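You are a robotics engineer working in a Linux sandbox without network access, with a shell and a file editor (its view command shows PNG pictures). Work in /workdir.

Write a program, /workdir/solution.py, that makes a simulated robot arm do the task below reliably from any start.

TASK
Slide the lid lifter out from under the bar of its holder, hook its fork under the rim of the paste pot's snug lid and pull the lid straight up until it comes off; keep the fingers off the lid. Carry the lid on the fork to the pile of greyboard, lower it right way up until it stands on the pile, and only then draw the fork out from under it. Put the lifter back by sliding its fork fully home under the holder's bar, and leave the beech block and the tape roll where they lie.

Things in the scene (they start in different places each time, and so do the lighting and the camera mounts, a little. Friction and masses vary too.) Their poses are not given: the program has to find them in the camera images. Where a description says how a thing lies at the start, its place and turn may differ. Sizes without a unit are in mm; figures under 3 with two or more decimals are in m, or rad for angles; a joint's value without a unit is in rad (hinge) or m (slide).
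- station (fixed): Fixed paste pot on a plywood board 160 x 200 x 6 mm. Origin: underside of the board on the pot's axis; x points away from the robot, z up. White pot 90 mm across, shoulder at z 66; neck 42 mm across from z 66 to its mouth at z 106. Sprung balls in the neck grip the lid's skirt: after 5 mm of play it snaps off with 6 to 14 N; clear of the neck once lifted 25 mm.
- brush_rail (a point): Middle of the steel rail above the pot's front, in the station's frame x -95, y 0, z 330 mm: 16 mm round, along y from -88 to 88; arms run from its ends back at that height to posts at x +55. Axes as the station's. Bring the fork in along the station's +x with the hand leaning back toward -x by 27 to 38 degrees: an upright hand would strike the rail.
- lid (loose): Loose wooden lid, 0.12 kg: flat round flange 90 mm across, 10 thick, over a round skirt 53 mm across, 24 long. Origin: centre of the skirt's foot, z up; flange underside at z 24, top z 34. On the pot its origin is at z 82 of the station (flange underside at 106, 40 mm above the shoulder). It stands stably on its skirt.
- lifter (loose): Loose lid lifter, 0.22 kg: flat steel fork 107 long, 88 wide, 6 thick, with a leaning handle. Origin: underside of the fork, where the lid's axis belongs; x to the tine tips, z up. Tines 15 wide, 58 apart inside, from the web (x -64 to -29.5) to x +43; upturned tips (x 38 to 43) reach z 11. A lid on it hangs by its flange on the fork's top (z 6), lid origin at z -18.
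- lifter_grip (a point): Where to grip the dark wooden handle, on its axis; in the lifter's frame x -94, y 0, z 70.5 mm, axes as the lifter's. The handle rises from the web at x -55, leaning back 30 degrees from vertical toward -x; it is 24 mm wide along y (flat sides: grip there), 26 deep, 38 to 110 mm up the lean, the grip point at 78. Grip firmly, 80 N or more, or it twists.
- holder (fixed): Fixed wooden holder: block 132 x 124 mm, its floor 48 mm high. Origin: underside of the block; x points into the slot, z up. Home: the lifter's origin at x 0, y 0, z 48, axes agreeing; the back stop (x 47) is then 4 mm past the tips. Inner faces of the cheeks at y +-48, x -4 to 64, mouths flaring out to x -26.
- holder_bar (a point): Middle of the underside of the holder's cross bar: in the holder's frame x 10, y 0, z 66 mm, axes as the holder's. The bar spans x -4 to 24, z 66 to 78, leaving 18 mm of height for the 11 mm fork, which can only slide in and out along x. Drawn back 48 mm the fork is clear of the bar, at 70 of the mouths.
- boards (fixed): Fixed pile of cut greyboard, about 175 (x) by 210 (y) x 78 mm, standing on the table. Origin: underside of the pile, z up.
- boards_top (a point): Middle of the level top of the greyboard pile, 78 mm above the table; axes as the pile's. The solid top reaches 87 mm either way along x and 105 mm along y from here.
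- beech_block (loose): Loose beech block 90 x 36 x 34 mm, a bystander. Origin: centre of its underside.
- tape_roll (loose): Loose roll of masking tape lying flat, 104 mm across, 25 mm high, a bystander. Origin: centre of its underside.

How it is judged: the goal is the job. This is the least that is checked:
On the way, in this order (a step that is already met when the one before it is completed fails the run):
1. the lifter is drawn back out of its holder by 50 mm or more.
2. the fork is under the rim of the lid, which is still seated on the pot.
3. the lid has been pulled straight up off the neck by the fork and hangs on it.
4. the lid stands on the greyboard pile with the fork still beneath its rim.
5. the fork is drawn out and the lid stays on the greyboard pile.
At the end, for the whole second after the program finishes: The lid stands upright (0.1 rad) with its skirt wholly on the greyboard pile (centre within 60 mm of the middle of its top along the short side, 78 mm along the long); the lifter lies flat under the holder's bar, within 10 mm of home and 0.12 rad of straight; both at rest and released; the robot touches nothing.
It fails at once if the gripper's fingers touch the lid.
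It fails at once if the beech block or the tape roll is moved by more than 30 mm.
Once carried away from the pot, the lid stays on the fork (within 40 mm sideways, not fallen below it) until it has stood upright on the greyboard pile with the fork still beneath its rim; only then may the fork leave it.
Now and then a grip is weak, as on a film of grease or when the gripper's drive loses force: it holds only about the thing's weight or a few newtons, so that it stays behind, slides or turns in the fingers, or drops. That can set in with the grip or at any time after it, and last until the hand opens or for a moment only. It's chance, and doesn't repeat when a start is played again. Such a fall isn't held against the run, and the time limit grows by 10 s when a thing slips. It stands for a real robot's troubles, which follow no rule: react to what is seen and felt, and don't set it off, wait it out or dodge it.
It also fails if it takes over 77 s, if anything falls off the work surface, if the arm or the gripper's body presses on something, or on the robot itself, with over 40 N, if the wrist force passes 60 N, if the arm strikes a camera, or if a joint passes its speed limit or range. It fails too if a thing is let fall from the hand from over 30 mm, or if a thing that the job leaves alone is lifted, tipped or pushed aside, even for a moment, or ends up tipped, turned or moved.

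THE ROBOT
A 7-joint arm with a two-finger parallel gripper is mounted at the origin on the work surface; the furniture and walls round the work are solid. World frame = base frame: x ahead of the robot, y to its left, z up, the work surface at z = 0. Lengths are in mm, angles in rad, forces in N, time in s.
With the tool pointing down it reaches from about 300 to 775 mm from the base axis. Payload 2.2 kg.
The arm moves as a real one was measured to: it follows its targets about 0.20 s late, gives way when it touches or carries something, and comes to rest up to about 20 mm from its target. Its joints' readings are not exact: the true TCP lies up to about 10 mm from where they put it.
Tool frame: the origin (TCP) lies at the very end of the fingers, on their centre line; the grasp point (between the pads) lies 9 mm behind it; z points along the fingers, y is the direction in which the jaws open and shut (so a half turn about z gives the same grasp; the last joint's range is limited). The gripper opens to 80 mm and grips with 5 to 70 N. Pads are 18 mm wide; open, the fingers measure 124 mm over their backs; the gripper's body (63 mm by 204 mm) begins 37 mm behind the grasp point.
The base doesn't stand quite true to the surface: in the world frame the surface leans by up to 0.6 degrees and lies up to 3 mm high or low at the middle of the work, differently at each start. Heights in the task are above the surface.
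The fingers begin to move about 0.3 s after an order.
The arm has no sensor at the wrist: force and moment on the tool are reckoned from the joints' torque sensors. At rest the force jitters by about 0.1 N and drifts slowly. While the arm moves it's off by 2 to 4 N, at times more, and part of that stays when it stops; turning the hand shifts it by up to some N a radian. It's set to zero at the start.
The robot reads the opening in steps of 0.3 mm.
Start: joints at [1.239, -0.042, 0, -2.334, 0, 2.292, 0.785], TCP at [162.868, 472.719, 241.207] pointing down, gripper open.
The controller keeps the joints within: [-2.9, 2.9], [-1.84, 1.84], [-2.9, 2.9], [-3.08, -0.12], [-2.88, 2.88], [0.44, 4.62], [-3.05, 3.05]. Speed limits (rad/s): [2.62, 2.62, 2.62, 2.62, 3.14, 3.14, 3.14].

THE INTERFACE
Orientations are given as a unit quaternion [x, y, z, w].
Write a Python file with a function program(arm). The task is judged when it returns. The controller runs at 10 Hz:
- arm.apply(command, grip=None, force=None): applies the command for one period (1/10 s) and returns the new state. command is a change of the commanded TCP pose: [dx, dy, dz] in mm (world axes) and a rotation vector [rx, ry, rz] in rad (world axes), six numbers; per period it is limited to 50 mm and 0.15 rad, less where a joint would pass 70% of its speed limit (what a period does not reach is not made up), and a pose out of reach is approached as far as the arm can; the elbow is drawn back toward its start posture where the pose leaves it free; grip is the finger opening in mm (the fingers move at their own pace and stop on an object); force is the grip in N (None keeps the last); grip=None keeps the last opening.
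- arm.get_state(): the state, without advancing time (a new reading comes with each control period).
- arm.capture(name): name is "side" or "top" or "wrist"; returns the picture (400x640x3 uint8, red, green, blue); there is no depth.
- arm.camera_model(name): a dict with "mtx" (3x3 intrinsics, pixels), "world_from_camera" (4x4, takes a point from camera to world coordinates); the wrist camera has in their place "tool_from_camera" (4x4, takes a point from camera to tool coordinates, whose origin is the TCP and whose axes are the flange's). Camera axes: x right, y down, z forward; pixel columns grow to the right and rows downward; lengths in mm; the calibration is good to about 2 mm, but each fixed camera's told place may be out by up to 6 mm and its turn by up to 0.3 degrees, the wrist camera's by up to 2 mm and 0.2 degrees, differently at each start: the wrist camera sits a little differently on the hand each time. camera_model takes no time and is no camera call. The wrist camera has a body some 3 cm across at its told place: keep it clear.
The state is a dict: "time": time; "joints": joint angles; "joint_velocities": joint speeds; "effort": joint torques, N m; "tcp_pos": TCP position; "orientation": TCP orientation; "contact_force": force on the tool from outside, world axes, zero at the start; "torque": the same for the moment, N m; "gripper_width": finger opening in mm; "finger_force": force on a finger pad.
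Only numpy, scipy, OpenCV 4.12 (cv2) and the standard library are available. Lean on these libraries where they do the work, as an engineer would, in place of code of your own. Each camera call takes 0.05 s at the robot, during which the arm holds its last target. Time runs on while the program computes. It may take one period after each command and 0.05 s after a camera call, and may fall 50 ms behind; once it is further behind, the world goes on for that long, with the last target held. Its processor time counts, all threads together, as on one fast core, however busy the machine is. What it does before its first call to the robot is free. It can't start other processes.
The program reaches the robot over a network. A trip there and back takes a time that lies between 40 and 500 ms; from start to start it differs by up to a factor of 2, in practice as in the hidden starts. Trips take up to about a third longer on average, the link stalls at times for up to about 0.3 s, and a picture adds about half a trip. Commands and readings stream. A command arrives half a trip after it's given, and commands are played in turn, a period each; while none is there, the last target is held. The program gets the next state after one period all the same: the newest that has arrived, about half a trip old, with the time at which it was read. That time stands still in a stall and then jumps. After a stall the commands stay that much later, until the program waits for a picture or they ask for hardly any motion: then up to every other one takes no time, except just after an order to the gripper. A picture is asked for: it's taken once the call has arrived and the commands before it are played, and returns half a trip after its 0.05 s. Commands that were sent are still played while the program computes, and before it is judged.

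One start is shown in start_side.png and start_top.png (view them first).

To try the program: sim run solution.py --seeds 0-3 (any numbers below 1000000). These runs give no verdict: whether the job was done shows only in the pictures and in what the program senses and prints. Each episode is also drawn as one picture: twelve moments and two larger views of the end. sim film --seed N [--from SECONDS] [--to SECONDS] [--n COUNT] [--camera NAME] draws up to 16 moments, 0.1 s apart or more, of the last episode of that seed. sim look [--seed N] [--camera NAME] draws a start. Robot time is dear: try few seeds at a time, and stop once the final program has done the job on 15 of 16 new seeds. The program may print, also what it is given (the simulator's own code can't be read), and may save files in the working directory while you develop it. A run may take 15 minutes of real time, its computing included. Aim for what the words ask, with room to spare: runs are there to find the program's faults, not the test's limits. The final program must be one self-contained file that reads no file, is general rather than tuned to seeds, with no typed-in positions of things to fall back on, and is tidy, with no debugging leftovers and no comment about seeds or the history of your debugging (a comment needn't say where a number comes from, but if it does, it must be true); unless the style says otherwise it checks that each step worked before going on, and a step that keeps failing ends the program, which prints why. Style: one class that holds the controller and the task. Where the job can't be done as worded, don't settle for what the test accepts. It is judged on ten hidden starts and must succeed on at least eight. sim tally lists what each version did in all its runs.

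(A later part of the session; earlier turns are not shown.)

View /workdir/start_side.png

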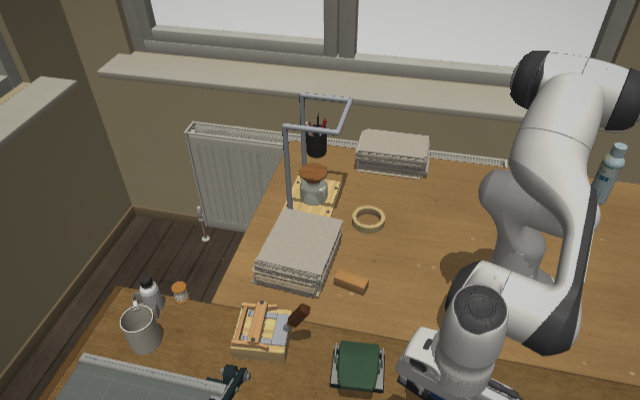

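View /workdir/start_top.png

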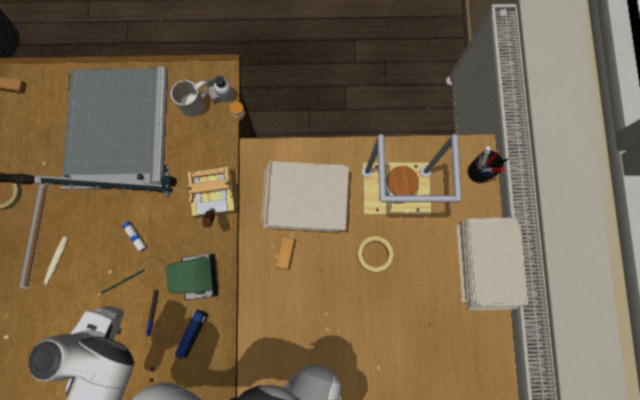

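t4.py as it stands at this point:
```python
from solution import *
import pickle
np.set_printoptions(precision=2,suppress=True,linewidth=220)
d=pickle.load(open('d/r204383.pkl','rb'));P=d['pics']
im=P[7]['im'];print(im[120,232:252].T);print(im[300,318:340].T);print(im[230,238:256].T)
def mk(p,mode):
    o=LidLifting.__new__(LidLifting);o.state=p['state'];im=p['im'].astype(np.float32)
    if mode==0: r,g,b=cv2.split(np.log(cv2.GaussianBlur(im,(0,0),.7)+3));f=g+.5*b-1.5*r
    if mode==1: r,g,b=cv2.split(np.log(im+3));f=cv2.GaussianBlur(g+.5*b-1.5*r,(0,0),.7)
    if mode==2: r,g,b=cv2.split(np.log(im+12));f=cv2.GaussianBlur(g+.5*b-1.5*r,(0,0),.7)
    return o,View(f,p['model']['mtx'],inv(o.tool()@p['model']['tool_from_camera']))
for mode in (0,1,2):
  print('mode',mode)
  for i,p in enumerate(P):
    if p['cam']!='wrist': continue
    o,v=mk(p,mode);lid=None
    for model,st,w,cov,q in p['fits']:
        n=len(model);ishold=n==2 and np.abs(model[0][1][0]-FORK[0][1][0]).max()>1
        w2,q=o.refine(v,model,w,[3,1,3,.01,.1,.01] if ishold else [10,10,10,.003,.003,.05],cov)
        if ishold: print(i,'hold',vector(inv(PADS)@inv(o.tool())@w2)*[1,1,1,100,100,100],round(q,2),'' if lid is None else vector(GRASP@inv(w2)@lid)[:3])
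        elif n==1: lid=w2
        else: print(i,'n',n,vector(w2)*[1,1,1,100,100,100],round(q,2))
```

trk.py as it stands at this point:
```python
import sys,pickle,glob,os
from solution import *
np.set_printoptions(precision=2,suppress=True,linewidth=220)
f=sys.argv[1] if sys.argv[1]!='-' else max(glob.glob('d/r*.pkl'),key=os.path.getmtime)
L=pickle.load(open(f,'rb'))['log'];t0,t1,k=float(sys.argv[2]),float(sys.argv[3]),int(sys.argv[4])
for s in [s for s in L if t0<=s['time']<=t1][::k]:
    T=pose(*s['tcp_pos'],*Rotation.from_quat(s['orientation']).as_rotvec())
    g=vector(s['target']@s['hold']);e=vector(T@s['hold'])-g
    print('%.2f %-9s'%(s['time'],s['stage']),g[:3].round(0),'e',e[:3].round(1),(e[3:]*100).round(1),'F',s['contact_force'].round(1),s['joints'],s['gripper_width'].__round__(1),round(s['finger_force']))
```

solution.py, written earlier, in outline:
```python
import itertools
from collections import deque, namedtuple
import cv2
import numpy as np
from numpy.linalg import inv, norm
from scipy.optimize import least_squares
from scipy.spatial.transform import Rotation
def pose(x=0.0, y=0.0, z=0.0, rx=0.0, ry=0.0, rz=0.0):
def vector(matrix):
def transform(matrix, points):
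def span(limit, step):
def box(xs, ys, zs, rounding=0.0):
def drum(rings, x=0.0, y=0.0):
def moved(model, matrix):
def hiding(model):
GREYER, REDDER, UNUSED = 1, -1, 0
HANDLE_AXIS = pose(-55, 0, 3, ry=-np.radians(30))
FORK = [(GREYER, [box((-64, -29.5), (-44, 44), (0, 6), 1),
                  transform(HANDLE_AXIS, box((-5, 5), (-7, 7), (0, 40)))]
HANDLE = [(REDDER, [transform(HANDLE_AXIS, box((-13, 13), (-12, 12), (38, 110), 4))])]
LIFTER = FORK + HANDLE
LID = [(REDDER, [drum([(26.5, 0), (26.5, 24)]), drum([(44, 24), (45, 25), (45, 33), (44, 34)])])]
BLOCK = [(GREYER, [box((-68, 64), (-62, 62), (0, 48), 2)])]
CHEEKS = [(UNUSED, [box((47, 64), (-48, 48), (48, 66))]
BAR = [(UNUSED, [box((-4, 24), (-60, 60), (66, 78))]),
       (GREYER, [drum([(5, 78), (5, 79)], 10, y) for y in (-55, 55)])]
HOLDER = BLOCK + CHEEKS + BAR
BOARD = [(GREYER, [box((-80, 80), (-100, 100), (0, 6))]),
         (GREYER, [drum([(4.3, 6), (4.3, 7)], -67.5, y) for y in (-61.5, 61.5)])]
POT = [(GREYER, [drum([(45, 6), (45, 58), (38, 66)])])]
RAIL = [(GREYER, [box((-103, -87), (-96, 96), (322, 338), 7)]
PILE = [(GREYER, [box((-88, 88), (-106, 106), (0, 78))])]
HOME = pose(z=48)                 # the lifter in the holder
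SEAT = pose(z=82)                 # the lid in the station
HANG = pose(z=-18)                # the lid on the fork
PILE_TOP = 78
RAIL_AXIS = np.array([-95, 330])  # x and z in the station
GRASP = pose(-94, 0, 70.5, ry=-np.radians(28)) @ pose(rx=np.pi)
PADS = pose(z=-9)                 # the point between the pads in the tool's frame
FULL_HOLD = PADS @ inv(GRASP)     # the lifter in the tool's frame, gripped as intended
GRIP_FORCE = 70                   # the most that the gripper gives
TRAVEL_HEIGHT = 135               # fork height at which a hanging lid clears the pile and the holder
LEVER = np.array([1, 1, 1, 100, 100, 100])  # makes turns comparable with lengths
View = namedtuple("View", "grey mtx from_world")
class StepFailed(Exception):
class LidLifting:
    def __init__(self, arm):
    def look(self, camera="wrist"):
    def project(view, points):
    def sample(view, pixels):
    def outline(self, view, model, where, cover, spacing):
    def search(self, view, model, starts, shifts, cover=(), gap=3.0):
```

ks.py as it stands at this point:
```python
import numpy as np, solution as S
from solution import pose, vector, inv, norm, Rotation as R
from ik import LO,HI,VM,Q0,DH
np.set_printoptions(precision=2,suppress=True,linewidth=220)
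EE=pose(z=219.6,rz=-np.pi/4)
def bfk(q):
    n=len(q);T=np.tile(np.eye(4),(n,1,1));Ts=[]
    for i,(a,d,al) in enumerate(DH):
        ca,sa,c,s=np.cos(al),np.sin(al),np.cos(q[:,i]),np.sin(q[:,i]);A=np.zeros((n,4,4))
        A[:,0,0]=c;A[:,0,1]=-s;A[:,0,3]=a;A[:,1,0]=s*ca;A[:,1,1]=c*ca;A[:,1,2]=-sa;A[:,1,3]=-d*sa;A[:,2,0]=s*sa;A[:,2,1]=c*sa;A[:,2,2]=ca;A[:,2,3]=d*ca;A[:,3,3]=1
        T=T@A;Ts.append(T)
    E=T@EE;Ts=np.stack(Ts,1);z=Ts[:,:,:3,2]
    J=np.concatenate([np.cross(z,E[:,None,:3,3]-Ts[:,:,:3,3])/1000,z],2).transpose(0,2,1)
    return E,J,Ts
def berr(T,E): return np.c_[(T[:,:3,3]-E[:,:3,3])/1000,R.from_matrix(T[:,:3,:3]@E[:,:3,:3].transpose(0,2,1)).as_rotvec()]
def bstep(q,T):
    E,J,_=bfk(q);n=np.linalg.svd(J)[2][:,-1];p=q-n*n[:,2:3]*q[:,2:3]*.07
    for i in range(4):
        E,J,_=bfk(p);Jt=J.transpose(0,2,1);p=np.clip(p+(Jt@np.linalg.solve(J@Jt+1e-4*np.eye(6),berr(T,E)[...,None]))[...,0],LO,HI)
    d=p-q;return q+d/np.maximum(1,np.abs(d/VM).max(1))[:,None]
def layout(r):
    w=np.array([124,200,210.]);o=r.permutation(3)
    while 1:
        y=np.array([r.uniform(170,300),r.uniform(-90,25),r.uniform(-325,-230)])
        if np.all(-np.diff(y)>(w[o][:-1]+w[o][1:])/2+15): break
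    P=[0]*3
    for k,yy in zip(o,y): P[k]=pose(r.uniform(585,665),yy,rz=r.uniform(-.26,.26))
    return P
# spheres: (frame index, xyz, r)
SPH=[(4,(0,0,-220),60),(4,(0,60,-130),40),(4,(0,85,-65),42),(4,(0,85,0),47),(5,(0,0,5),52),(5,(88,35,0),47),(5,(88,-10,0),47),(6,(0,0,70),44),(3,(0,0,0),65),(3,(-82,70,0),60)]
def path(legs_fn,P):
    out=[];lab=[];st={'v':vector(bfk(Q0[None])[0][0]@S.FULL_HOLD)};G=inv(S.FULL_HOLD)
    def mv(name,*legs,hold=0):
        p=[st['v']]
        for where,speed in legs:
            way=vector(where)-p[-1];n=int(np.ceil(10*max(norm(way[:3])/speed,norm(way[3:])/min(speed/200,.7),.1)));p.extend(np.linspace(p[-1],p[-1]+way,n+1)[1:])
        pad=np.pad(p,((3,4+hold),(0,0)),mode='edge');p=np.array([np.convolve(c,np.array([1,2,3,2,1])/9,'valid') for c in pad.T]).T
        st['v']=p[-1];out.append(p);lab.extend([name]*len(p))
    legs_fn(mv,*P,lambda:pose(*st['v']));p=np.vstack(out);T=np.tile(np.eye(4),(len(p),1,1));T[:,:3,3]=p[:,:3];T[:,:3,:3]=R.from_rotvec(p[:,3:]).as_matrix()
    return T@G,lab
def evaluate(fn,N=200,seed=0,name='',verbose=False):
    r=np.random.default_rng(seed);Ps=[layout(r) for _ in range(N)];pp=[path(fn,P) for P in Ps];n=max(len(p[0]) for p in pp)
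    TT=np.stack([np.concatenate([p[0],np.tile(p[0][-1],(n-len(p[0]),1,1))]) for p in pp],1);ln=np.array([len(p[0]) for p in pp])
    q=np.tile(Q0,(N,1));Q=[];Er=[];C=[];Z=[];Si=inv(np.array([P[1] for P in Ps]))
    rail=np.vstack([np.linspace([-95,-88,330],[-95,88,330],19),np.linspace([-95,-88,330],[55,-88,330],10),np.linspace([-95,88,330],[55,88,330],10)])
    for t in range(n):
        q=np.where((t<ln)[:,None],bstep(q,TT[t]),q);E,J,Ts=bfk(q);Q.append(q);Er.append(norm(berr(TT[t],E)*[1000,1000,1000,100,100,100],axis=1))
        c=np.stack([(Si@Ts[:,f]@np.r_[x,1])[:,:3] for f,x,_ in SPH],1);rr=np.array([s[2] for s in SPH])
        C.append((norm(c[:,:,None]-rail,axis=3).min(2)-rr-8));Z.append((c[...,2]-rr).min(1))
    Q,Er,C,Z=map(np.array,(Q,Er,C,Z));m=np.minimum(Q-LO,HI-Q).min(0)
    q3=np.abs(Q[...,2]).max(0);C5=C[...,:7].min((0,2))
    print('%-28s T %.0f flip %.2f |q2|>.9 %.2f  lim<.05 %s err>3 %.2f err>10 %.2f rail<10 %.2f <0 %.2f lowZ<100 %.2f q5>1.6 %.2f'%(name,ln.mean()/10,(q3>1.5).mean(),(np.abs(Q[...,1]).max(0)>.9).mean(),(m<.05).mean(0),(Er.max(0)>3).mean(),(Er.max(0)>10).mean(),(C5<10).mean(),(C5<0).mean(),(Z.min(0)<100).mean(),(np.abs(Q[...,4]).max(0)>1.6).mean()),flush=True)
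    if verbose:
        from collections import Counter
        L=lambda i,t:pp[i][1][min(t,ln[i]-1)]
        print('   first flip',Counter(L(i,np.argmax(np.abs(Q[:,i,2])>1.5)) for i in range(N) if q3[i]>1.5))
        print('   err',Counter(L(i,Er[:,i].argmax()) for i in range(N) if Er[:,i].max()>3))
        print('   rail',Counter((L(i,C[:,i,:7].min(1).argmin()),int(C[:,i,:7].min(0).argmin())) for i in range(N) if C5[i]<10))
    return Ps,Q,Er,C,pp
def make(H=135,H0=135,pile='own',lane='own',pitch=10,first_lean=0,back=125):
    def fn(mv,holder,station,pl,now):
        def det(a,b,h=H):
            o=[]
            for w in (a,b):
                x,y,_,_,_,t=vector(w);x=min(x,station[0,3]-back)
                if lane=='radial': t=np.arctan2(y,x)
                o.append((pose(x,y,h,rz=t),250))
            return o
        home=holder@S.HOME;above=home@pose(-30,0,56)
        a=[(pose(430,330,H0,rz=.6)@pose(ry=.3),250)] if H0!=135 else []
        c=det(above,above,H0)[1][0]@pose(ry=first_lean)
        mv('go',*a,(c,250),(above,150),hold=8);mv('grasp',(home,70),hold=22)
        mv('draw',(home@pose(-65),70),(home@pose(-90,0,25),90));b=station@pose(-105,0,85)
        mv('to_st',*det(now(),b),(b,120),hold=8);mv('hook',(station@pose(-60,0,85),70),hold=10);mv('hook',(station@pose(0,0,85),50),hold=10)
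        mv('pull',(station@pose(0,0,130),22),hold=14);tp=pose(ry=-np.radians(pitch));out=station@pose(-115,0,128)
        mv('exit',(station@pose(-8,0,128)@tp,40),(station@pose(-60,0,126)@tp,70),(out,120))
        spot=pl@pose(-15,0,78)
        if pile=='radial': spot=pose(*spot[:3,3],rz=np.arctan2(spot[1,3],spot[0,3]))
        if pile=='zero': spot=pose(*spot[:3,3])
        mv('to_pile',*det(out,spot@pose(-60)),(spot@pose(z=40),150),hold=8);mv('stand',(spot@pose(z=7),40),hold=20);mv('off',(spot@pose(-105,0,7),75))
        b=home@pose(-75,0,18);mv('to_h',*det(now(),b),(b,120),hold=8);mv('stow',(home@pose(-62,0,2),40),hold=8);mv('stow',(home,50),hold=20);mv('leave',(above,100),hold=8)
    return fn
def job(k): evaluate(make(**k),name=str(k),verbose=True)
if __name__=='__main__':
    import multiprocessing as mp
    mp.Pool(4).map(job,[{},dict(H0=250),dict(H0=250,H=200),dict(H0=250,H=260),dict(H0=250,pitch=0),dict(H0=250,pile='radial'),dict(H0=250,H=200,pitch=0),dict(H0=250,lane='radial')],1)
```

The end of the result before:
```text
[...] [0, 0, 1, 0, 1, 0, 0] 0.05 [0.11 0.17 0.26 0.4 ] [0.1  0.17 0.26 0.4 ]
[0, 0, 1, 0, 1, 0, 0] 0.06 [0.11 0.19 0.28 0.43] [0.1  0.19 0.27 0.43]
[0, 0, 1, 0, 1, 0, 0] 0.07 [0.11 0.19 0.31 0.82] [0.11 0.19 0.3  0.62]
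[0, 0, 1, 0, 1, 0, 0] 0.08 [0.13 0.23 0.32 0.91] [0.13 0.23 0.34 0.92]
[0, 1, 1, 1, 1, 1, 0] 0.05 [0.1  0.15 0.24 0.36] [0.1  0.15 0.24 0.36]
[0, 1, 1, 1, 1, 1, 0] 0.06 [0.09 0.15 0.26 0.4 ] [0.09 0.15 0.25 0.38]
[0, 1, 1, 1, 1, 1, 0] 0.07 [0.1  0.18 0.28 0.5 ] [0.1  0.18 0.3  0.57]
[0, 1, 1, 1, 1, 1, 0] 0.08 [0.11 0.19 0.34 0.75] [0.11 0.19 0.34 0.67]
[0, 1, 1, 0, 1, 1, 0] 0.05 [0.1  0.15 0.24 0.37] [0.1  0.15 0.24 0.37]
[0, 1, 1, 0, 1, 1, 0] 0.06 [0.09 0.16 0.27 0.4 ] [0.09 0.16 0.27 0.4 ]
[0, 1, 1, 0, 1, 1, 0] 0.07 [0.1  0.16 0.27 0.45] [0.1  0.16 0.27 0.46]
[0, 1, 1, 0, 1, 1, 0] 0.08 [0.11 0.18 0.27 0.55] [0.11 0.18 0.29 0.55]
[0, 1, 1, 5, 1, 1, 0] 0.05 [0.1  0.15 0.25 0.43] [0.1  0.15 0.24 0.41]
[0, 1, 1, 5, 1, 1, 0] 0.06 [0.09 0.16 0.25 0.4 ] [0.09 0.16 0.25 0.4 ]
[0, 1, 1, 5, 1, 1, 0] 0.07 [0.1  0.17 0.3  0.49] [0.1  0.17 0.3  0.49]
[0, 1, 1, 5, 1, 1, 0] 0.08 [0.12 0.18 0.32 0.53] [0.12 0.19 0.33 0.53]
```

```bash
cd /workdir; python3 - <<'E'
s=open('ks.py').read()
s=s.replace("p=q-n*n[:,2:3]*q[:,2:3]*.07","p=q+n*(n*(Q0-q)*[0,1,1,1,1,1,0]).sum(1)[:,None]*.055")
s=s.replace("(4,(0,85,0),47),(5,(0,0,5),52)","(4,(0,85,0),50),(4,(0,45,0),54),(5,(0,0,5),52)").replace(":7].min",":8].min").replace("[...,:7]","[...,:8]")
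open('ks.py','w').write(s)
E
cat > clr.py <<'E'
from ks import *
import pickle,sys,glob
from solution import transform
rail=np.vstack([np.linspace([-95,-88,330],[-95,88,330],60),np.linspace([-95,-88,330],[55,-88,330],30),np.linspace([-95,88,330],[55,88,330],30)])
def report(f):
    d=pickle.load(open(f,'rb'));L=d['log'];Q=np.array([s['joints'] for s in L]);E,J,Ts=bfk(Q);st=[s['station'] for s in L if s['station'] is not None][-1]
    cam=[p for p in d['pics'] if p['cam']=='wrist'][0]['model']['tool_from_camera'][:,3]
    c=np.stack([(inv(st)@Ts[:,f]@np.r_[x,1])[:,:3] for f,x,_ in SPH]+[(inv(st)@E@cam)[:,:3]],1);rr=np.array([s[2] for s in SPH]+[15])
    C=norm(c[:,:,None]-rail,axis=3).min(2)-rr-8
    a=C[:,:8].min(1).argmin();b=C[:,-1].argmin()
    return 'arm %.0f (%s sph %d q5 %.2f) link7 %.0f cam %.1f (%s %.1f) max|q3| %.2f limit %.2f'%(C[a,:8].min(),L[a]['stage'],C[a,:8].argmin(),Q[a,4],C[:,8].min(),C[b,-1],L[b]['stage'],L[b]['time'],abs(Q[:,2]).max(),np.minimum(Q-LO,HI-Q).min())
if __name__=='__main__':
  for f in sys.argv[1:] or sorted(glob.glob('d/r*.pkl')): print(f,report(f))
E
export OMP_NUM_THREADS=1 OPENBLAS_NUM_THREADS=1; python3 clr.py;  python3 ks.py
```

```text
d/r204383.pkl arm 33 (pull_lid sph 7 q5 -0.38) link7 10 cam 10.4 (carry_lid 26.6) max|q3| 2.63 limit 0.02
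d/r208034.pkl arm 32 (pull_lid sph 7 q5 0.16) link7 9 cam 7.9 (carry_lid 24.7) max|q3| 2.60 limit 0.07
d/r208058.pkl arm 30 (pull_lid sph 7 q5 -0.85) link7 10 cam 5.1 (pull_lid 23.1) max|q3| 2.57 limit 0.13
{'H0': 250}                  T 45 flip 1.00 |q2|>.9 0.08  lim<.05 [0.26 0.   0.24 0.27 0.01 0.01 0.06] err>3 0.95 err>10 0.84 rail<10 0.21 <0 0.17 lowZ<100 0.00 q5>1.6 0.54
{}                           T 44 flip 1.00 |q2|>.9 0.23  lim<.05 [0.23 0.   0.25 0.7  0.02 0.   0.07] err>3 0.96 err>10 0.93 rail<10 0.12 <0 0.10 lowZ<100 0.00 q5>1.6 0.44
{'H0': 250, 'H': 260}        T 49 flip 0.97 |q2|>.9 0.13  lim<.05 [0.21 0.   0.13 0.01 0.06 0.03 0.07] err>3 0.93 err>10 0.82 rail<10 0.27 <0 0.20 lowZ<100 0.00 q5>1.6 0.67
{'H0': 250, 'H': 200}        T 47 flip 1.00 |q2|>.9 0.09  lim<.05 [0.26 0.   0.15 0.06 0.04 0.02 0.07] err>3 0.95 err>10 0.83 rail<10 0.26 <0 0.18 lowZ<100 0.00 q5>1.6 0.69
   first flip Counter({'to_st': 107, 'to_pile': 37, 'go': 28, 'to_h': 9, 'exit': 8, 'grasp': 5, 'hook': 5, 'pull': 1})
   err Counter({'to_st': 74, 'to_h': 49, 'to_pile': 28, 'exit': 27, 'go': 5, 'hook': 4, 'stow': 2, 'leave': 1})
   rail Counter({('grasp', 3): 15, ('hook', 3): 9, ('hook', 4): 7, ('stow', 3): 3, ('draw', 3): 3, ('hook', 5): 2, ('leave', 7): 1, ('stow', 4): 1, ('stow', 5): 1})
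{'H0': 250, 'pitch': 0}      T 45 flip 1.00 |q2|>.9 0.06  lim<.05 [0.2  0.   0.19 0.28 0.01 0.01 0.02] err>3 0.89 err>10 0.74 rail<10 0.20 <0 0.16 lowZ<100 0.00 q5>1.6 0.46
   first flip Counter({'to_st': 99, 'go': 28, 'to_pile': 25, 'to_h': 22, 'hook': 8, 'exit': 8, 'grasp': 5})
   err Counter({'to_st': 93, 'to_h': 43, 'exit': 19, 'to_pile': 17, 'go': 7, 'hook': 5, 'stow': 1})
   rail Counter({('hook', 3): 22, ('grasp', 3): 15, ('hook', 4): 5, ('stow', 3): 3, ('stand', 3): 2, ('draw', 3): 2, ('hook', 5): 1, ('leave', 7): 1, ('stow', 4): 1, ('off', 3): 1, ('leave', 3): 1})
{'H0': 250, 'H': 200, 'pitch': 0} T 47 flip 1.00 |q2|>.9 0.06  lim<.05 [0.22 0.   0.12 0.07 0.03 0.01 0.03] err>3 0.94 err>10 0.81 rail<10 0.26 <0 0.19 lowZ<100 0.00 q5>1.6 0.55
   first flip Counter({'go': 99, 'to_st': 65, 'to_pile': 18, 'grasp': 7, 'exit': 4, 'to_h': 3, 'hook': 3, 'pull': 1})
   err Counter({'go': 68, 'to_st': 61, 'to_h': 34, 'exit': 13, 'to_pile': 11, 'hook': 3, 'stow': 2, 'leave': 1})
   rail Counter({('hook', 3): 8, ('stow', 3): 8, ('hook', 4): 4, ('hook', 5): 2, ('leave', 7): 1, ('stow', 4): 1, ('stow', 5): 1})
{'H0': 250, 'pile': 'radial'} T 45 flip 0.98 |q2|>.9 0.05  lim<.05 [0.18 0.   0.21 0.26 0.03 0.   0.04] err>3 0.91 err>10 0.76 rail<10 0.23 <0 0.17 lowZ<100 0.00 q5>1.6 0.47
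   first flip Counter({'to_st': 104, 'to_pile': 32, 'go': 28, 'to_h': 15, 'exit': 9, 'hook': 7, 'grasp': 5})
   err Counter({'to_st': 83, 'to_h': 51, 'exit': 20, 'to_pile': 19, 'go': 9, 'hook': 5, 'stow': 3})
   rail Counter({('hook', 3): 20, ('grasp', 3): 14, ('hook', 4): 6, ('stow', 3): 4, ('stand', 3): 2, ('draw', 3): 2, ('hook', 5): 1, ('leave', 7): 1, ('stow', 4): 1, ('leave', 3): 1})
{'H0': 250, 'lane': 'radial'} T 47 flip 0.94 |q2|>.9 0.12  lim<.05 [0.24 0.   0.18 0.26 0.02 0.01 0.07] err>3 1.00 err>10 1.00 rail<10 0.31 <0 0.22 lowZ<100 0.00 q5>1.6 0.51
   first flip Counter({'to_st': 107, 'to_pile': 47, 'go': 28, 'to_h': 6, 'grasp': 5, 'hook': 5, 'pull': 1, 'exit': 1})
   err Counter({'to_st': 90, 'to_h': 50, 'to_pile': 23, 'go': 8, 'hook': 4, 'leave': 2, 'stow': 1})
   rail Counter({('grasp', 3): 15, ('hook', 3): 9, ('hook', 4): 7, ('stow', 3): 3, ('draw', 3): 3, ('hook', 5): 2, ('leave', 7): 1, ('stand', 3): 1})
   first flip Counter({'to_st': 104, 'to_pile': 38, 'go': 28, 'to_h': 14, 'hook': 7, 'grasp': 5, 'off': 2, 'exit': 2})
   err Counter({'to_st': 96, 'to_h': 51, 'to_pile': 20, 'go': 12, 'hook': 5, 'stow': 3})
   rail Counter({('hook', 3): 19, ('grasp', 3): 15, ('hook', 4): 6, ('stow', 3): 3, ('stand', 3): 2, ('draw', 3): 2, ('hook', 5): 1, ('leave', 7): 1, ('leave', 3): 1, ('off', 3): 1})
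   first flip Counter({'to_st': 107, 'to_h': 37, 'go': 28, 'exit': 8, 'to_pile': 5, 'grasp': 5, 'hook': 5, 'pull': 1})
   err Counter({'to_st': 81, 'to_pile': 31, 'to_h': 27, 'exit': 21, 'go': 13, 'hook': 4, 'stow': 2, 'leave': 1, 'pull': 1})
   rail Counter({('grasp', 3): 16, ('hook', 3): 9, ('hook', 4): 7, ('hook', 5): 2, ('to_pile', 3): 2, ('stand', 3): 2, ('stow', 3): 2, ('draw', 3): 2, ('leave', 7): 1, ('stand', 5): 1, ('stow', 4): 1, ('leave', 3): 1})
   first flip Counter({'to_st': 90, 'go': 29, 'to_pile': 21, 'to_h': 18, 'hook': 14, 'grasp': 6, 'exit': 6, 'stand': 1, 'off': 1, 'pull': 1})
   err Counter({'to_st': 82, 'to_h': 72, 'to_pile': 30, 'exit': 8, 'hook': 4, 'leave': 2, 'off': 1, 'stow': 1})
   rail Counter({('hook', 3): 25, ('grasp', 3): 18, ('hook', 4): 7, ('hook', 5): 4, ('stand', 3): 4, ('draw', 3): 2, ('stow', 4): 1, ('stow', 3): 1})
```

```bash
cd /workdir; cat > t4.py <<'E'
from solution import *
import pickle,glob
np.set_printoptions(precision=2,suppress=True,linewidth=220)
def mk(p):
    o=LidLifting.__new__(LidLifting);o.state=p['state'];im=p['im'].astype(np.float32)
    r,g,b=cv2.split(np.log(im+6));f=cv2.GaussianBlur(g+.5*b-1.5*r,(0,0),.7)
    return o,View(f,p['model']['mtx'],inv(o.tool()@p['model']['tool_from_camera']))
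def resid(o,v,model,w,cov):
    pts,n=o.outline(v,model,w,cov,3.);off=span(7,.25);px=o.project(v,transform(w,pts));pr=o.sample(v,px[:,None]+off[:,None]*n[:,None]);dr=pr[:,:-8]-pr[:,8:]
    sc=transform(v.from_world@w,pts)[:,2]/352
    return pts,off[4:-4][dr.argmax(1)],sc
K=[1,1,1,100,100,100]
for f in sorted(glob.glob('d/r*.pkl')):
    P=pickle.load(open(f,'rb'))['pics'];print(f)
    o,v=mk(P[1]);m,st,L,cov,q=P[1]['fits'][1];L,_=o.refine(v,m,L,[10,10,10,.02,.02,.05],cov);H=L@inv(HOME);cv=moved(LIFTER,L)
    print(' lifter',vector(L)*K)
    for nm,mod in (('screws',hiding(BLOCK+CHEEKS)+BAR),('block',BLOCK+CHEEKS+hiding(BAR))):
        w,q=o.refine(v,mod,H,[10,10,10,1e-4,1e-4,.05],cv);print('  ',nm,vector(inv(H)@w)*K,round(q,2))
    for i in (3,11):
        o,v=mk(P[i]);m,st,w,cov,q=P[i]['fits'][0];w,q=o.refine(v,m,w,[3,3,3,.02,.1,.02],cov)
        for nm,mod in (('fork',m[:1]+hiding(m[1:])),('handle',hiding(m[:1])+m[1:])):
            p,r,sc=resid(o,v,mod,w,cov);p=transform(GRASP,p)
            if nm=='fork': print('  ',i,'outer',np.median(r[abs(p[:,1])>42]),'inner',np.median(r[(abs(abs(p[:,1])-29.5)<1.5)&(p[:,0]>-25)]),'rear',np.median(r[p[:,0]<-62]),'web',np.median(r[(abs(p[:,0]+30)<2)&(abs(p[:,1])<25)]),'tip',np.median(r[p[:,0]>41]),end=' ')
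            else: print('handle',np.median(r[p[:,1]>10]),np.median(r[p[:,1]<-10]),np.median(r[abs(p[:,1])<8]),vector(inv(PADS)@inv(o.tool())@w)*K)
    for i in (4,5):
        o,v=mk(P[i]);m,st,lid,cov,q=P[i]['fits'][0];lid,q=o.refine(v,m,lid,[10,10,10,.003,.003,.05],cov);S0=lid@inv(SEAT)
        cv=moved(LIFTER,P[i]['fits'][1][2]@inv(GRASP))+moved(LID,lid)+o.fingers()
        yaw=vector(P[3]['fits'][1][2])[5];S0=S0@pose(rz=yaw-vector(S0)[5])
        for nm,mod in (('board',BOARD[:1]+hiding(POT)),('screw',hiding(BOARD[:1])+BOARD[1:]),('pot',hiding(BOARD)+POT)):
            w,q=o.refine(v,mod,S0,[10,10,10,1e-4,1e-4,.05],cv,(14,7,4));print('  ',i,nm,vector(inv(S0)@w)*K,round(q,2))
E
python3 t4.py; python3 trk.py d/r208058.pkl 18.9 27 1 | cut -c1-150
```

```text
d/r204383.pkl
 lifter [646.57 -27.94  50.33   0.97  -2.09  12.6 ]
   screws [ 1.38  0.48 -1.52 -0.    0.    1.55] 1.0
   block [ 2.2   0.88  0.28 -0.    0.    1.52] 1.0
   3 outer -0.25 inner -0.75 rear 0.0 web 0.125 tip -0.25 handle 1.25 0.25 -0.25 [ 0.25  0.14 -3.81 -1.53 -0.47  0.86]
   11 outer -0.25 inner -0.75 rear 0.25 web 0.25 tip -0.5 handle 1.5 0.5 -0.25 [ 0.2   0.04 -3.82 -1.67 -0.46  0.75]
   4 board [ 5.49  0.11 -0.16  0.   -0.    0.05] 0.8
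   4 screw [ 0. -0.  0. -0. -0. -0.] 0.0
   4 pot [ 0.37  0.    6.07  0.   -0.   -0.39] 1.0
   5 board [ 5.25 -0.11  1.28  0.   -0.   -0.18] 0.84
   5 screw [ 5.24 -0.56 -1.69  0.   -0.   -0.07] 1.0
   5 pot [-0.  0. -0. -0. -0.  0.] 0.0
d/r208034.pkl
 lifter [ 648.05 -269.65   47.67   -0.7    -0.98   -3.87]
   screws [ 1.4   1.17 -0.6   0.    0.   -0.8 ] 1.0
   block [ 2.84  1.61  1.12 -0.    0.   -0.55] 1.0
   3 outer -0.25 inner -1.0 rear -0.25 web 0.125 tip 0.0 handle 5.0 0.0 0.0 [-1.68 -2.17 -3.41 -1.34 -1.14  0.32]
   11 outer -0.25 inner -1.0 rear 0.25 web 0.0 tip 0.0 handle 4.75 0.25 -0.5 [-2.31 -2.11 -3.06 -1.38 -0.4   0.44]
   4 board [ 4.96 -1.34 -0.61 -0.   -0.    0.02] 0.8
   4 screw [-0. -0.  0.  0. -0.  0.] 0.0
   4 pot [ 1.58 -0.81 -1.03  0.   -0.   -1.23] 0.96
   5 board [ 4.59 -1.12  1.31 -0.   -0.   -0.08] 0.84
   5 screw [ 4.56 -0.91 -2.17  0.   -0.    0.13] 0.0
   5 pot [ 0.  0.  0.  0.  0. -0.] 0.0
d/r208058.pkl
 lifter [654.28 -26.23  52.2    0.5   -3.01 -26.07]
   screws [ 0.99 -0.06 -1.93 -0.    0.    0.32] 1.0
   block [ 2.4   0.88 -3.   -0.    0.    0.09] 0.92
   3 outer -0.25 inner -0.75 rear 0.25 web 0.25 tip 0.0 handle 1.25 0.5 0.0 [-2.16 -0.49 -2.25 -0.82 -1.38  0.53]
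   11 outer -0.25 inner -0.75 rear 0.0 web 0.125 tip -0.375 handle 1.5 0.25 0.0 [-2.34 -0.64 -2.08 -0.89 -1.26  0.46]
   4 board [ 6.06  1.9  -0.76  0.   -0.    0.17] 0.81
   4 screw [ 0. -0. -0. -0.  0. -0.] 0.0
   4 pot [ 2.62  0.3  -0.63  0.   -0.    1.27] 1.0
   5 board [ 5.59  1.47  1.7   0.   -0.    0.34] 0.84
   5 screw [ 5.62  0.37 -2.15  0.   -0.    0.32] 1.0
   5 pot [ 0.  0. -0. -0.  0. -0.] 0.0
18.97 pull_lid  [621. 252.  92.] e [ 0.4  1.1 -1.1] [-0.3 -0.1  0.4] F [-3.  -0.2 -2.3] [ 0.56  0.3  -0.1  -2.23 -0.97  2.81  2.33] 23.7 70
18.97 pull_lid  [621. 252.  92.] e [ 0.5  1.1 -1.6] [-0.3 -0.2  0.4] F [-3.  -0.2 -2.3] [ 0.56  0.3  -0.1  -2.23 -0.97  2.81  2.33] 23.7 70
19.23 pull_lid  [621. 253.  93.] e [ 0.5  1.5 -2.7] [-0.3 -0.3  0.5] F [-3.2 -0.3 -2.5] [ 0.56  0.3  -0.1  -2.23 -0.96  2.81  2.33] 23.7 70
19.31 pull_lid  [620. 253.  96.] e [ 0.9  1.3 -5.2] [-0.2 -0.6  0.5] F [-3.1 -0.2 -2.4] [ 0.56  0.3  -0.1  -2.23 -0.96  2.81  2.33] 23.7 70
19.43 pull_lid  [620. 253.  99.] e [ 1.4  1.  -8.4] [-0.2 -0.9  0.5] F [-2.8 -0.6 -2.7] [ 0.56  0.3  -0.11 -2.23 -0.96  2.81  2.33] 23.7 70
19.52 pull_lid  [620. 253. 103.] e [  1.8   1.  -12. ] [-0.2 -1.1  0.5] F [-2.9 -0.4 -3. ] [ 0.57  0.3  -0.11 -2.23 -0.95  2.81  2.32] 23.7 70
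19.63 pull_lid  [619. 253. 106.] e [  2.4   1.6 -14.8] [ 0.  -1.   0.5] F [-4.  -0.4 -2.4] [ 0.57  0.3  -0.11 -2.23 -0.93  2.81  2.31] 23.7 70
19.73 pull_lid  [619. 253. 108.] e [  2.8   2.1 -17. ] [ 0.3 -0.6  0.4] F [-4.2 -2.2 -2.7] [ 0.57  0.3  -0.11 -2.23 -0.91  2.81  2.29] 23.7 70
19.81 pull_lid  [619. 253. 110.] e [  3.    2.2 -18.9] [ 0.4 -0.2  0.4] F [-3.5 -1.9 -3.3] [ 0.57  0.3  -0.11 -2.23 -0.9   2.81  2.28] 23.7 70
19.93 pull_lid  [619. 253. 112.] e [  3.5   2.6 -19.5] [0.7 0.3 0.4] F [-3.5 -2.1 -4.1] [ 0.57  0.3  -0.11 -2.23 -0.88  2.81  2.26] 23.7 70
20.03 pull_lid  [619. 253. 114.] e [  4.2   2.8 -19.2] [1.  0.4 0.4] F [-4.3 -2.5 -4.8] [ 0.57  0.3  -0.11 -2.23 -0.86  2.81  2.24] 23.7 70
20.12 pull_lid  [619. 253. 116.] e [  4.5   2.8 -19.5] [1.  0.5 0.4] F [-5.7 -3.1 -5.4] [ 0.57  0.29 -0.11 -2.23 -0.85  2.81  2.23] 23.7 70
20.23 pull_lid  [619. 253. 118.] e [  4.5   2.8 -19.9] [0.9 0.5 0.3] F [-5.9 -2.9 -5.7] [ 0.57  0.29 -0.12 -2.23 -0.85  2.81  2.23] 23.7 70
20.32 pull_lid  [619. 253. 120.] e [  4.5   2.8 -20.5] [0.8 0.5 0.3] F [-5.8 -3.2 -5.4] [ 0.58  0.29 -0.12 -2.23 -0.84  2.8   2.22] 23.7 70
20.43 pull_lid  [619. 253. 121.] e [  4.4   2.7 -20.7] [0.7 0.4 0.3] F [-5.4 -3.5 -5.4] [ 0.58  0.28 -0.12 -2.23 -0.84  2.8   2.22] 23.7 70
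20.53 pull_lid  [619. 253. 123.] e [  4.4   2.7 -20.1] [0.6 0.2 0.4] F [-4.2 -3.8 -5.5] [ 0.59  0.28 -0.13 -2.23 -0.84  2.8   2.22] 23.7 70
20.63 pull_lid  [619. 253. 125.] e [  4.3   2.6 -19.4] [0.5 0.  0.4] F [-4.2 -3.2 -4.7] [ 0.59  0.27 -0.13 -2.23 -0.84  2.8   2.21] 23.7 70
20.73 pull_lid  [619. 253. 127.] e [  4.2   2.6 -19.1] [ 0.4 -0.1  0.5] F [-3.5 -3.2 -5.1] [ 0.59  0.27 -0.13 -2.24 -0.83  2.79  2.21] 23.7 70
20.83 pull_lid  [619. 253. 129.] e [  4.1   2.7 -19.2] [ 0.4 -0.2  0.6] F [-3.4 -2.8 -5.8] [ 0.6   0.26 -0.13 -2.24 -0.83  2.79  2.21] 23.7 70
20.90 pull_lid  [619. 253. 130.] e [  3.9   2.7 -20.2] [ 0.4 -0.2  0.7] F [-2.8 -2.8 -6.1] [ 0.6   0.26 -0.13 -2.24 -0.83  2.79  2.2 ] 23.7 70
21.03 pull_lid  [619. 253. 132.] e [  3.7   2.6 -19.8] [ 0.3 -0.1  0.8] F [-1.9 -1.2 -6.6] [ 0.6   0.26 -0.14 -2.24 -0.82  2.79  2.2 ] 23.7 70
21.13 pull_lid  [619. 253. 132.] e [  3.4   2.4 -19.1] [ 0.3 -0.1  0.8] F [-1.4 -0.5 -7.6] [ 0.6   0.25 -0.14 -2.24 -0.82  2.79  2.19] 23.7 70
21.22 pull_lid  [619. 253. 133.] e [  2.9   2.3 -18.9] [ 0.3 -0.   0.8] F [-1.7 -0.9 -7.7] [ 0.6   0.25 -0.14 -2.24 -0.81  2.79  2.19] 23.7 70
21.32 pull_lid  [619. 253. 133.] e [  2.1   2.4 -18.6] [0.2 0.1 0.9] F [-1.3 -0.3 -8.3] [ 0.6   0.25 -0.14 -2.24 -0.81  2.78  2.19] 23.7 70
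21.43 pull_lid  [619. 253. 133.] e [  1.3   2.4 -18.5] [0.2 0.1 0.8] F [-1.  -0.4 -8.6] [ 0.61  0.25 -0.14 -2.25 -0.81  2.78  2.19] 23.7 70
21.53 pull_lid  [619. 253. 133.] e [  0.5   2.3 -18.3] [0.2 0.2 0.8] F [-1.2 -0.5 -8. ] [ 0.61  0.25 -0.14 -2.25 -0.81  2.78  2.19] 23.7 70
21.99 pull_lid  [619. 253. 132.] e [ -0.2   2.2 -18.3] [0.2 0.2 0.8] F [-0.9 -1.2 -7.8] [ 0.61  0.25 -0.14 -2.25 -0.81  2.78  2.19] 23.7 70
22.10 pull_lid  [619. 253. 132.] e [ -0.2   2.2 -18.4] [0.2 0.3 0.8] F [-0.9 -1.1 -8. ] [ 0.61  0.24 -0.14 -2.25 -0.81  2.78  2.19] 23.7 70
22.20 pull_lid  [619. 253. 133.] e [ -0.3   1.9 -18.4] [0.2 0.5 0.7] F [-1.1  0.2 -8.8] [ 0.61  0.24 -0.14 -2.25 -0.8   2.78  2.18] 23.7 70
22.28 pull_lid  [619. 253. 134.] e [ -0.6   1.5 -18.6] [0.2 0.8 0.5] F [-0.3  0.1 -9.3] [ 0.61  0.24 -0.14 -2.25 -0.8   2.78  2.18] 23.7 70
22.38 pull_lid  [619. 253. 135.] e [ -1.    1.1 -18.5] [0.2 1.2 0.4] F [-1.1 -1.1 -9.4] [ 0.61  0.24 -0.14 -2.25 -0.79  2.77  2.17] 23.7 70
22.50 pull_lid  [619. 253. 136.] e [ -1.    0.8 -14.2] [0.1 1.2 0.3] F [-3.7 -3.2 -7.2] [ 0.62  0.23 -0.14 -2.25 -0.78  2.76  2.16] 23.7 70
22.58 pull_lid  [619. 253. 136.] e [ 0.1  1.2 -7.6] [0.2 0.7 0.3] F [-4.1 -4.2 -5.9] [ 0.62  0.21 -0.14 -2.25 -0.78  2.76  2.16] 23.7 70
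22.70 pull_lid  [619. 253. 137.] e [2.6 1.3 5.3] [ 0.5 -0.6  0.4] F [-1.9 -1.4 -1.7] [ 0.62  0.19 -0.14 -2.25 -0.78  2.74  2.15] 23.7 70
22.80 pull_lid  [619. 253. 137.] e [ 3.8  0.9 13.2] [ 0.6 -1.3  0.4] F [-2.4 -1.5 -1.8] [ 0.62  0.18 -0.14 -2.25 -0.78  2.74  2.15] 23.7 70
22.88 pull_lid  [619. 253. 137.] e [ 3.8  0.5 15.8] [ 0.6 -1.5  0.4] F [-2.2 -1.4 -2.5] [ 0.62  0.17 -0.14 -2.25 -0.78  2.73  2.15] 23.7 70
22.98 pull_lid  [619. 253. 137.] e [ 2.4 -0.3 14.6] [ 0.5 -1.3  0.4] F [-2.4 -1.1 -2.5] [ 0.62  0.17 -0.14 -2.26 -0.78  2.73  2.15] 23.7 70
23.09 pull_lid  [619. 253. 137.] e [-0.4 -1.9 11. ] [ 0.1 -0.8  0.3] F [-3.1 -1.2 -1.5] [ 0.62  0.17 -0.14 -2.26 -0.78  2.73  2.15] 23.7 70
23.19 pull_lid  [619. 253. 137.] e [-2.9 -3.2  7.9] [-0.2 -0.3  0.3] F [-3.3 -2.2 -2. ] [ 0.62  0.17 -0.14 -2.27 -0.78  2.73  2.15] 23.7 70
23.28 pull_lid  [619. 253. 137.] e [-4.7 -4.1  5.7] [-0.4  0.1  0.3] F [-3.4 -1.  -1.7] [ 0.62  0.17 -0.14 -2.27 -0.78  2.73  2.15] 23.7 70
23.38 pull_lid  [619. 253. 137.] e [-5.5 -4.6  4. ] [-0.6  0.3  0.3] F [-3.7 -0.7 -2. ] [ 0.62  0.17 -0.14 -2.28 -0.78  2.73  2.15] 23.7 70
23.49 pull_lid  [619. 253. 137.] e [-6.  -4.6  2.4] [-0.8  0.5  0.4] F [-3.7 -2.3 -1.8] [ 0.62  0.18 -0.14 -2.28 -0.78  2.73  2.15] 23.7 70
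23.59 pull_lid  [619. 253. 137.] e [-6.5 -4.4  1.3] [-0.9  0.6  0.4] F [-3.8 -1.4 -1.6] [ 0.62  0.18 -0.14 -2.28 -0.78  2.73  2.15] 23.7 70
23.69 pull_lid  [619. 253. 137.] e [-6.8 -4.3  0.2] [-1.   0.8  0.5] F [-3.8 -1.6 -1.9] [ 0.62  0.18 -0.14 -2.28 -0.78  2.73  2.15] 23.7 70
23.80 pull_lid  [619. 253. 137.] e [-6.8 -4.2 -0.5] [-1.1  0.8  0.5] F [-4.2 -2.3 -1.5] [ 0.62  0.18 -0.14 -2.27 -0.78  2.73  2.15] 23.7 70
23.89 pull_lid  [619. 253. 137.] e [-6.  -3.9 -0.6] [-1.1  0.8  0.5] F [-3.5 -2.1 -0.7] [ 0.62  0.18 -0.14 -2.27 -0.78  2.73  2.15] 23.7 70
23.99 pull_lid  [619. 253. 137.] e [-4.8 -3.2 -0.3] [-1.   0.7  0.5] F [-3.2 -1.1 -1.6] [ 0.62  0.19 -0.14 -2.27 -0.78  2.73  2.15] 23.7 70
24.08 pull_lid  [619. 253. 137.] e [-3.4 -2.5  0.1] [-1.   0.5  0.5] F [-3.1 -1.1 -0.8] [ 0.62  0.19 -0.14 -2.26 -0.78  2.73  2.15] 23.7 70
24.43 carry_lid [620. 252. 137.] e [-0.1 -0.5 -0.1] [-1.   0.3  0.6] F [-2.1 -1.9 -1.6] [ 0.62  0.2  -0.14 -2.25 -0.78  2.73  2.15] 23.7 70
24.53 carry_lid [620. 253. 137.] e [ 0.2 -0.4 -0.2] [-1.   0.5  0.6] F [-2.1 -2.  -1.8] [ 0.62  0.2  -0.14 -2.25 -0.78  2.73  2.15] 23.7 70
24.64 carry_lid [619. 253. 137.] e [ 0.5 -0.4 -0.1] [-0.9  1.1  0.6] F [-2.  -2.2 -1.5] [ 0.62  0.2  -0.14 -2.25 -0.78  2.73  2.15] 23.7 70
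24.74 carry_lid [619. 253. 137.] e [ 1.1 -0.2  0.2] [-0.7  2.3  0.6] F [-2.3 -2.4 -1.6] [ 0.63  0.2  -0.15 -2.25 -0.78  2.74  2.15] 23.7 70
24.83 carry_lid [618. 253. 137.] e [2.  0.2 0.7] [-0.2  3.6  0.2] F [-2.6 -2.7 -1.4] [ 0.63  0.2  -0.15 -2.25 -0.78  2.74  2.16] 23.7 70
24.94 carry_lid [617. 253. 136.] e [3.8 0.9 1.6] [0.  4.2 0.1] F [-1.6 -3.2 -1.6] [ 0.64  0.2  -0.16 -2.25 -0.81  2.74  2.19] 23.7 70
25.02 carry_lid [616. 253. 136.] e [5.3 1.4 2.1] [0.1 4.6 0. ] F [-1.6 -2.9 -2.8] [ 0.65  0.21 -0.17 -2.25 -0.85  2.75  2.23] 23.7 70
25.06 carry_lid [615. 254. 136.] e [6.3 1.4 2.3] [0.2 5.8 0. ] F [-2.  -2.2 -3.6] [ 0.66  0.21 -0.18 -2.25 -0.87  2.75  2.25] 23.7 70
25.24 carry_lid [614. 254. 135.] e [5.9 1.9 1.2] [-0.   4.3  0.1] F [-1.9 -1.5 -4.4] [ 0.68  0.21 -0.2  -2.26 -0.97  2.76  2.35] 23.7 70
25.34 carry_lid [613. 254. 135.] e [5.1 1.7 0.1] [ 0.1  5.2 -0. ] F [-2.  -1.6 -5.5] [ 0.69  0.21 -0.21 -2.26 -1.01  2.76  2.38] 23.7 70
25.45 carry_lid [612. 254. 135.] e [5.9 1.3 0.3] [0.2 5.7 0. ] F [-3.2 -1.3 -4.1] [ 0.7   0.21 -0.21 -2.27 -1.04  2.77  2.42] 23.7 70
25.52 carry_lid [609. 255. 135.] e [8.3 0.4 0.7] [0.2 5.7 0.1] F [-2.6 -2.3 -2. ] [ 0.7   0.21 -0.22 -2.27 -1.08  2.77  2.45] 23.7 70
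25.64 carry_lid [604. 256. 134.] e [11.3 -0.9  0.5] [0.1 4.5 0.1] F [-2.9 -2.1 -2.5] [ 0.71  0.21 -0.23 -2.28 -1.13  2.77  2.51] 23.7 70
25.75 carry_lid [599. 257. 134.] e [14.8 -1.6 -0.2] [0.2 3.2 0.2] F [-2.4 -2.2 -3.1] [ 0.72  0.21 -0.23 -2.28 -1.19  2.77  2.56] 23.7 70
25.84 carry_lid [592. 258. 134.] e [18.2 -1.6 -1.6] [0.3 2.5 0.3] F [-1.8 -2.1 -3.2] [ 0.73  0.21 -0.23 -2.29 -1.22  2.77  2.6 ] 23.7 70
25.95 carry_lid [586. 260. 134.] e [20.1 -0.9 -4.2] [0.5 2.2 0.4] F [-1.2 -2.2 -2.5] [ 0.74  0.21 -0.23 -2.29 -1.24  2.77  2.63] 23.7 70
26.05 carry_lid [580. 261. 133.] e [22.  -0.2 -6.3] [0.7 2.3 0.5] F [-0.6 -2.1 -2.2] [ 0.74  0.21 -0.23 -2.3  -1.25  2.77  2.65] 23.7 70
26.12 carry_lid [573. 262. 133.] e [25.2 -0.1 -6.7] [0.9 2.3 0.6] F [-0.7 -3.4 -3.1] [ 0.75  0.21 -0.23 -2.31 -1.26  2.77  2.66] 23.7 70
26.24 carry_lid [566. 264. 133.] e [25.6  0.8 -6.7] [1.4 1.8 0.9] F [-2.1 -2.9 -3.1] [ 0.75  0.2  -0.23 -2.32 -1.27  2.77  2.68] 23.7 70
26.33 carry_lid [559. 266. 133.] e [28.   0.2 -6.3] [1.4 0.5 1. ] F [-3.7 -2.6 -4.2] [ 0.76  0.18 -0.23 -2.33 -1.28  2.76  2.69] 23.7 70
26.37 carry_lid [549. 268. 133.] e [35.1 -1.4 -6.2] [ 1.2 -1.9  1. ] F [-3.6 -2.7 -3.8] [ 0.76  0.18 -0.23 -2.34 -1.29  2.76  2.7 ] 23.7 70
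26.53 carry_lid [539. 270. 133.] e [33.2 -1.6 -5.1] [ 0.8 -4.9  1.2] F [-3.  -4.1 -4.4] [ 0.76  0.15 -0.21 -2.37 -1.29  2.75  2.71] 23.7 70
26.64 carry_lid [528. 272. 134.] e [35.7 -2.7 -3.7] [ 0.7 -7.9  1. ] F [-3.9 -4.6 -3.5] [ 0.76  0.13 -0.2  -2.39 -1.28  2.74  2.71] 23.7 70
26.75 carry_lid [519. 274. 134.] e [37.3 -4.  -2.1] [  1.  -10.    0.1] F [-3.1 -3.9 -3.7] [ 0.76  0.11 -0.19 -2.4  -1.25  2.73  2.7 ] 23.7 70
26.84 carry_lid [512. 276. 134.] e [36.5 -4.6 -1.3] [  1.  -10.3  -0.6] F [-3.2 -2.6 -1. ] [ 0.76  0.09 -0.18 -2.42 -1.2   2.72  2.66] 23.7 70
26.93 carry_lid [508. 276. 134.] e [32.  -4.1 -0.2] [ 1.  -9.2 -1. ] F [-2.5 -2.1 -3.1] [ 0.76  0.07 -0.17 -2.43 -1.14  2.71  2.61] 23.7 70
```

```bash
cd /workdir; cat > t6.py <<'E'
exec(open('t4.py').read().split("for f in sorted")[0])
PP=[pickle.load(open(f,'rb'))['pics'] for f in sorted(glob.glob('d/r*.pkl'))]
V=[[mk(p) if p['cam']=='wrist' else None for p in P] for P in PP]
def rbox(xs,ys,zs,r,n=4):
    signs=np.array(list(itertools.product((-1,1),repeat=3)));lim=np.array([xs,ys,zs],float);c=lim.mean(1)+signs*(np.ptp(lim,axis=1)/2-r)
    b=np.array(list(itertools.product(range(n),repeat=3))[1:],float);b=np.unique((b*r/norm(b,axis=1,keepdims=True)).round(4),axis=0);return (c[:,None]+signs[:,None]*b).reshape(-1,3)
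def lifter(rf,rh,lo=38):
    return [(1,[rbox((-64,-29.5),(-44,44),(0,6),rf,2),transform(HANDLE_AXIS,box((-5,5),(-7,7),(0,40)))]+[rbox(xs,ys,zs,rf,2) for ys in ((-44,-29),(29,44)) for xs,zs in (((-32,43),(0,6)),((38,43),(0,11)))]),(-1,[transform(HANDLE_AXIS,rbox((-13,13),(-12,12),(lo,110),rh,3))])]
for rf,rh in itertools.product((.5,1,1.5,2,2.4),(3,4,5,6)):
    M=lifter(rf,rh);c=[];D=[];Hh=[]
    for P,Vs in zip(PP,V):
        W={}
        for i,j in ((1,1),(2,0),(3,0),(11,0)):
            o,v=Vs[i];m,st,w,cov,q=P[i]['fits'][j];w=w if i==1 else w@inv(GRASP)
            w,q=o.refine(v,M,w,[10,10,10,.03,.05,.05],cov,(3,3));W[i]=w;p,r,sc=resid(o,v,M,w,cov);c.append(np.minimum(abs(r),1.5).mean())
        D.append(vector(inv(W[1])@W[2])*K);Hh.append(np.r_[vector(W[1])[4]*100,vector(inv(PADS)@inv(Vs[3][0].tool())@W[3]@GRASP)*K])
    print(rf,rh,np.mean(c).round(3),np.mean(D,0),np.mean(Hh,0))
E
python3 t6.py
```

```text
0.5 3 0.658 [-2.44 -0.5   2.22 -0.41 -0.92 -1.48] [-2.1  -2.41 -1.12 -2.33 -1.56 -0.03  0.46]
0.5 4 0.612 [-2.37 -0.53  1.76 -0.45 -0.28 -1.34] [-2.36 -1.79 -0.93 -2.56 -1.34 -0.63  0.52]
0.5 5 0.579 [-2.2  -0.58  0.84 -0.41  0.04 -1.17] [-2.39 -1.06 -0.81 -2.85 -1.2  -1.33  0.6 ]
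0.5 6 0.589 [-2.   -0.64 -0.21 -0.33  0.44 -1.09] [-2.37 -0.44 -0.66 -3.05 -1.04 -1.94  0.65]
1 3 0.616 [-2.34 -0.44  2.46 -0.61 -1.23 -1.32] [-1.83 -2.17 -1.2  -2.77 -1.65 -0.05  0.37]
1 4 0.577 [-2.26 -0.48  1.93 -0.51 -0.5  -1.24] [-2.14 -1.5  -1.1  -3.02 -1.52 -0.72  0.46]
1 5 0.535 [-2.13 -0.56  1.06 -0.43 -0.12 -1.18] [-2.25 -0.81 -0.98 -3.26 -1.39 -1.39  0.5 ]
1 6 0.539 [-1.92 -0.64 -0.16 -0.27  0.28 -1.12] [-2.23 -0.15 -0.79 -3.54 -1.17 -2.01  0.6 ]
1.5 3 0.567 [-2.25 -0.48  2.35 -0.41 -1.34 -1.51] [-1.59 -1.97 -1.35 -3.19 -1.8  -0.03  0.3 ]
1.5 4 0.531 [-2.18 -0.5   1.98 -0.57 -0.49 -1.38] [-1.93 -1.29 -1.16 -3.42 -1.58 -0.73  0.41]
1.5 5 0.48 [-2.07 -0.55  1.23 -0.44 -0.24 -1.17] [-2.13 -0.59 -1.07 -3.69 -1.48 -1.41  0.45]
1.5 6 0.477 [-1.85 -0.65 -0.04 -0.32  0.02 -1.12] [-2.05  0.07 -0.93 -3.93 -1.32 -2.03  0.54]
2 3 0.526 [-2.11 -0.47  1.94 -0.57 -1.15 -1.44] [-1.63 -1.73 -1.45 -3.63 -1.91 -0.08  0.18]
2 4 0.496 [-2.1  -0.52  1.96 -0.51 -0.66 -1.45] [-1.68 -1.09 -1.3  -3.82 -1.73 -0.74  0.3 ]
2 5 0.457 [-2.   -0.53  1.34 -0.49 -0.14 -1.25] [-1.96 -0.32 -1.21 -4.12 -1.62 -1.5   0.35]
2 6 0.438 [-1.8  -0.63  0.13 -0.4   0.07 -1.11] [-1.91  0.38 -1.07 -4.41 -1.47 -2.17  0.39]
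2.4 3 0.522 [-2.07 -0.53  1.94 -0.49 -1.21 -1.58] [-1.56 -1.55 -1.57 -3.91 -2.02 -0.1   0.12]
2.4 4 0.494 [-2.04 -0.49  1.99 -0.57 -0.72 -1.46] [-1.48 -0.89 -1.34 -4.18 -1.76 -0.78  0.24]
2.4 5 0.449 [-1.94 -0.53  1.44 -0.48 -0.23 -1.29] [-1.84 -0.18 -1.26 -4.45 -1.67 -1.49  0.3 ]
2.4 6 0.423 [-1.72 -0.62  0.21 -0.38 -0.08 -1.11] [-1.78  0.49 -1.13 -4.67 -1.53 -2.12  0.35]
```

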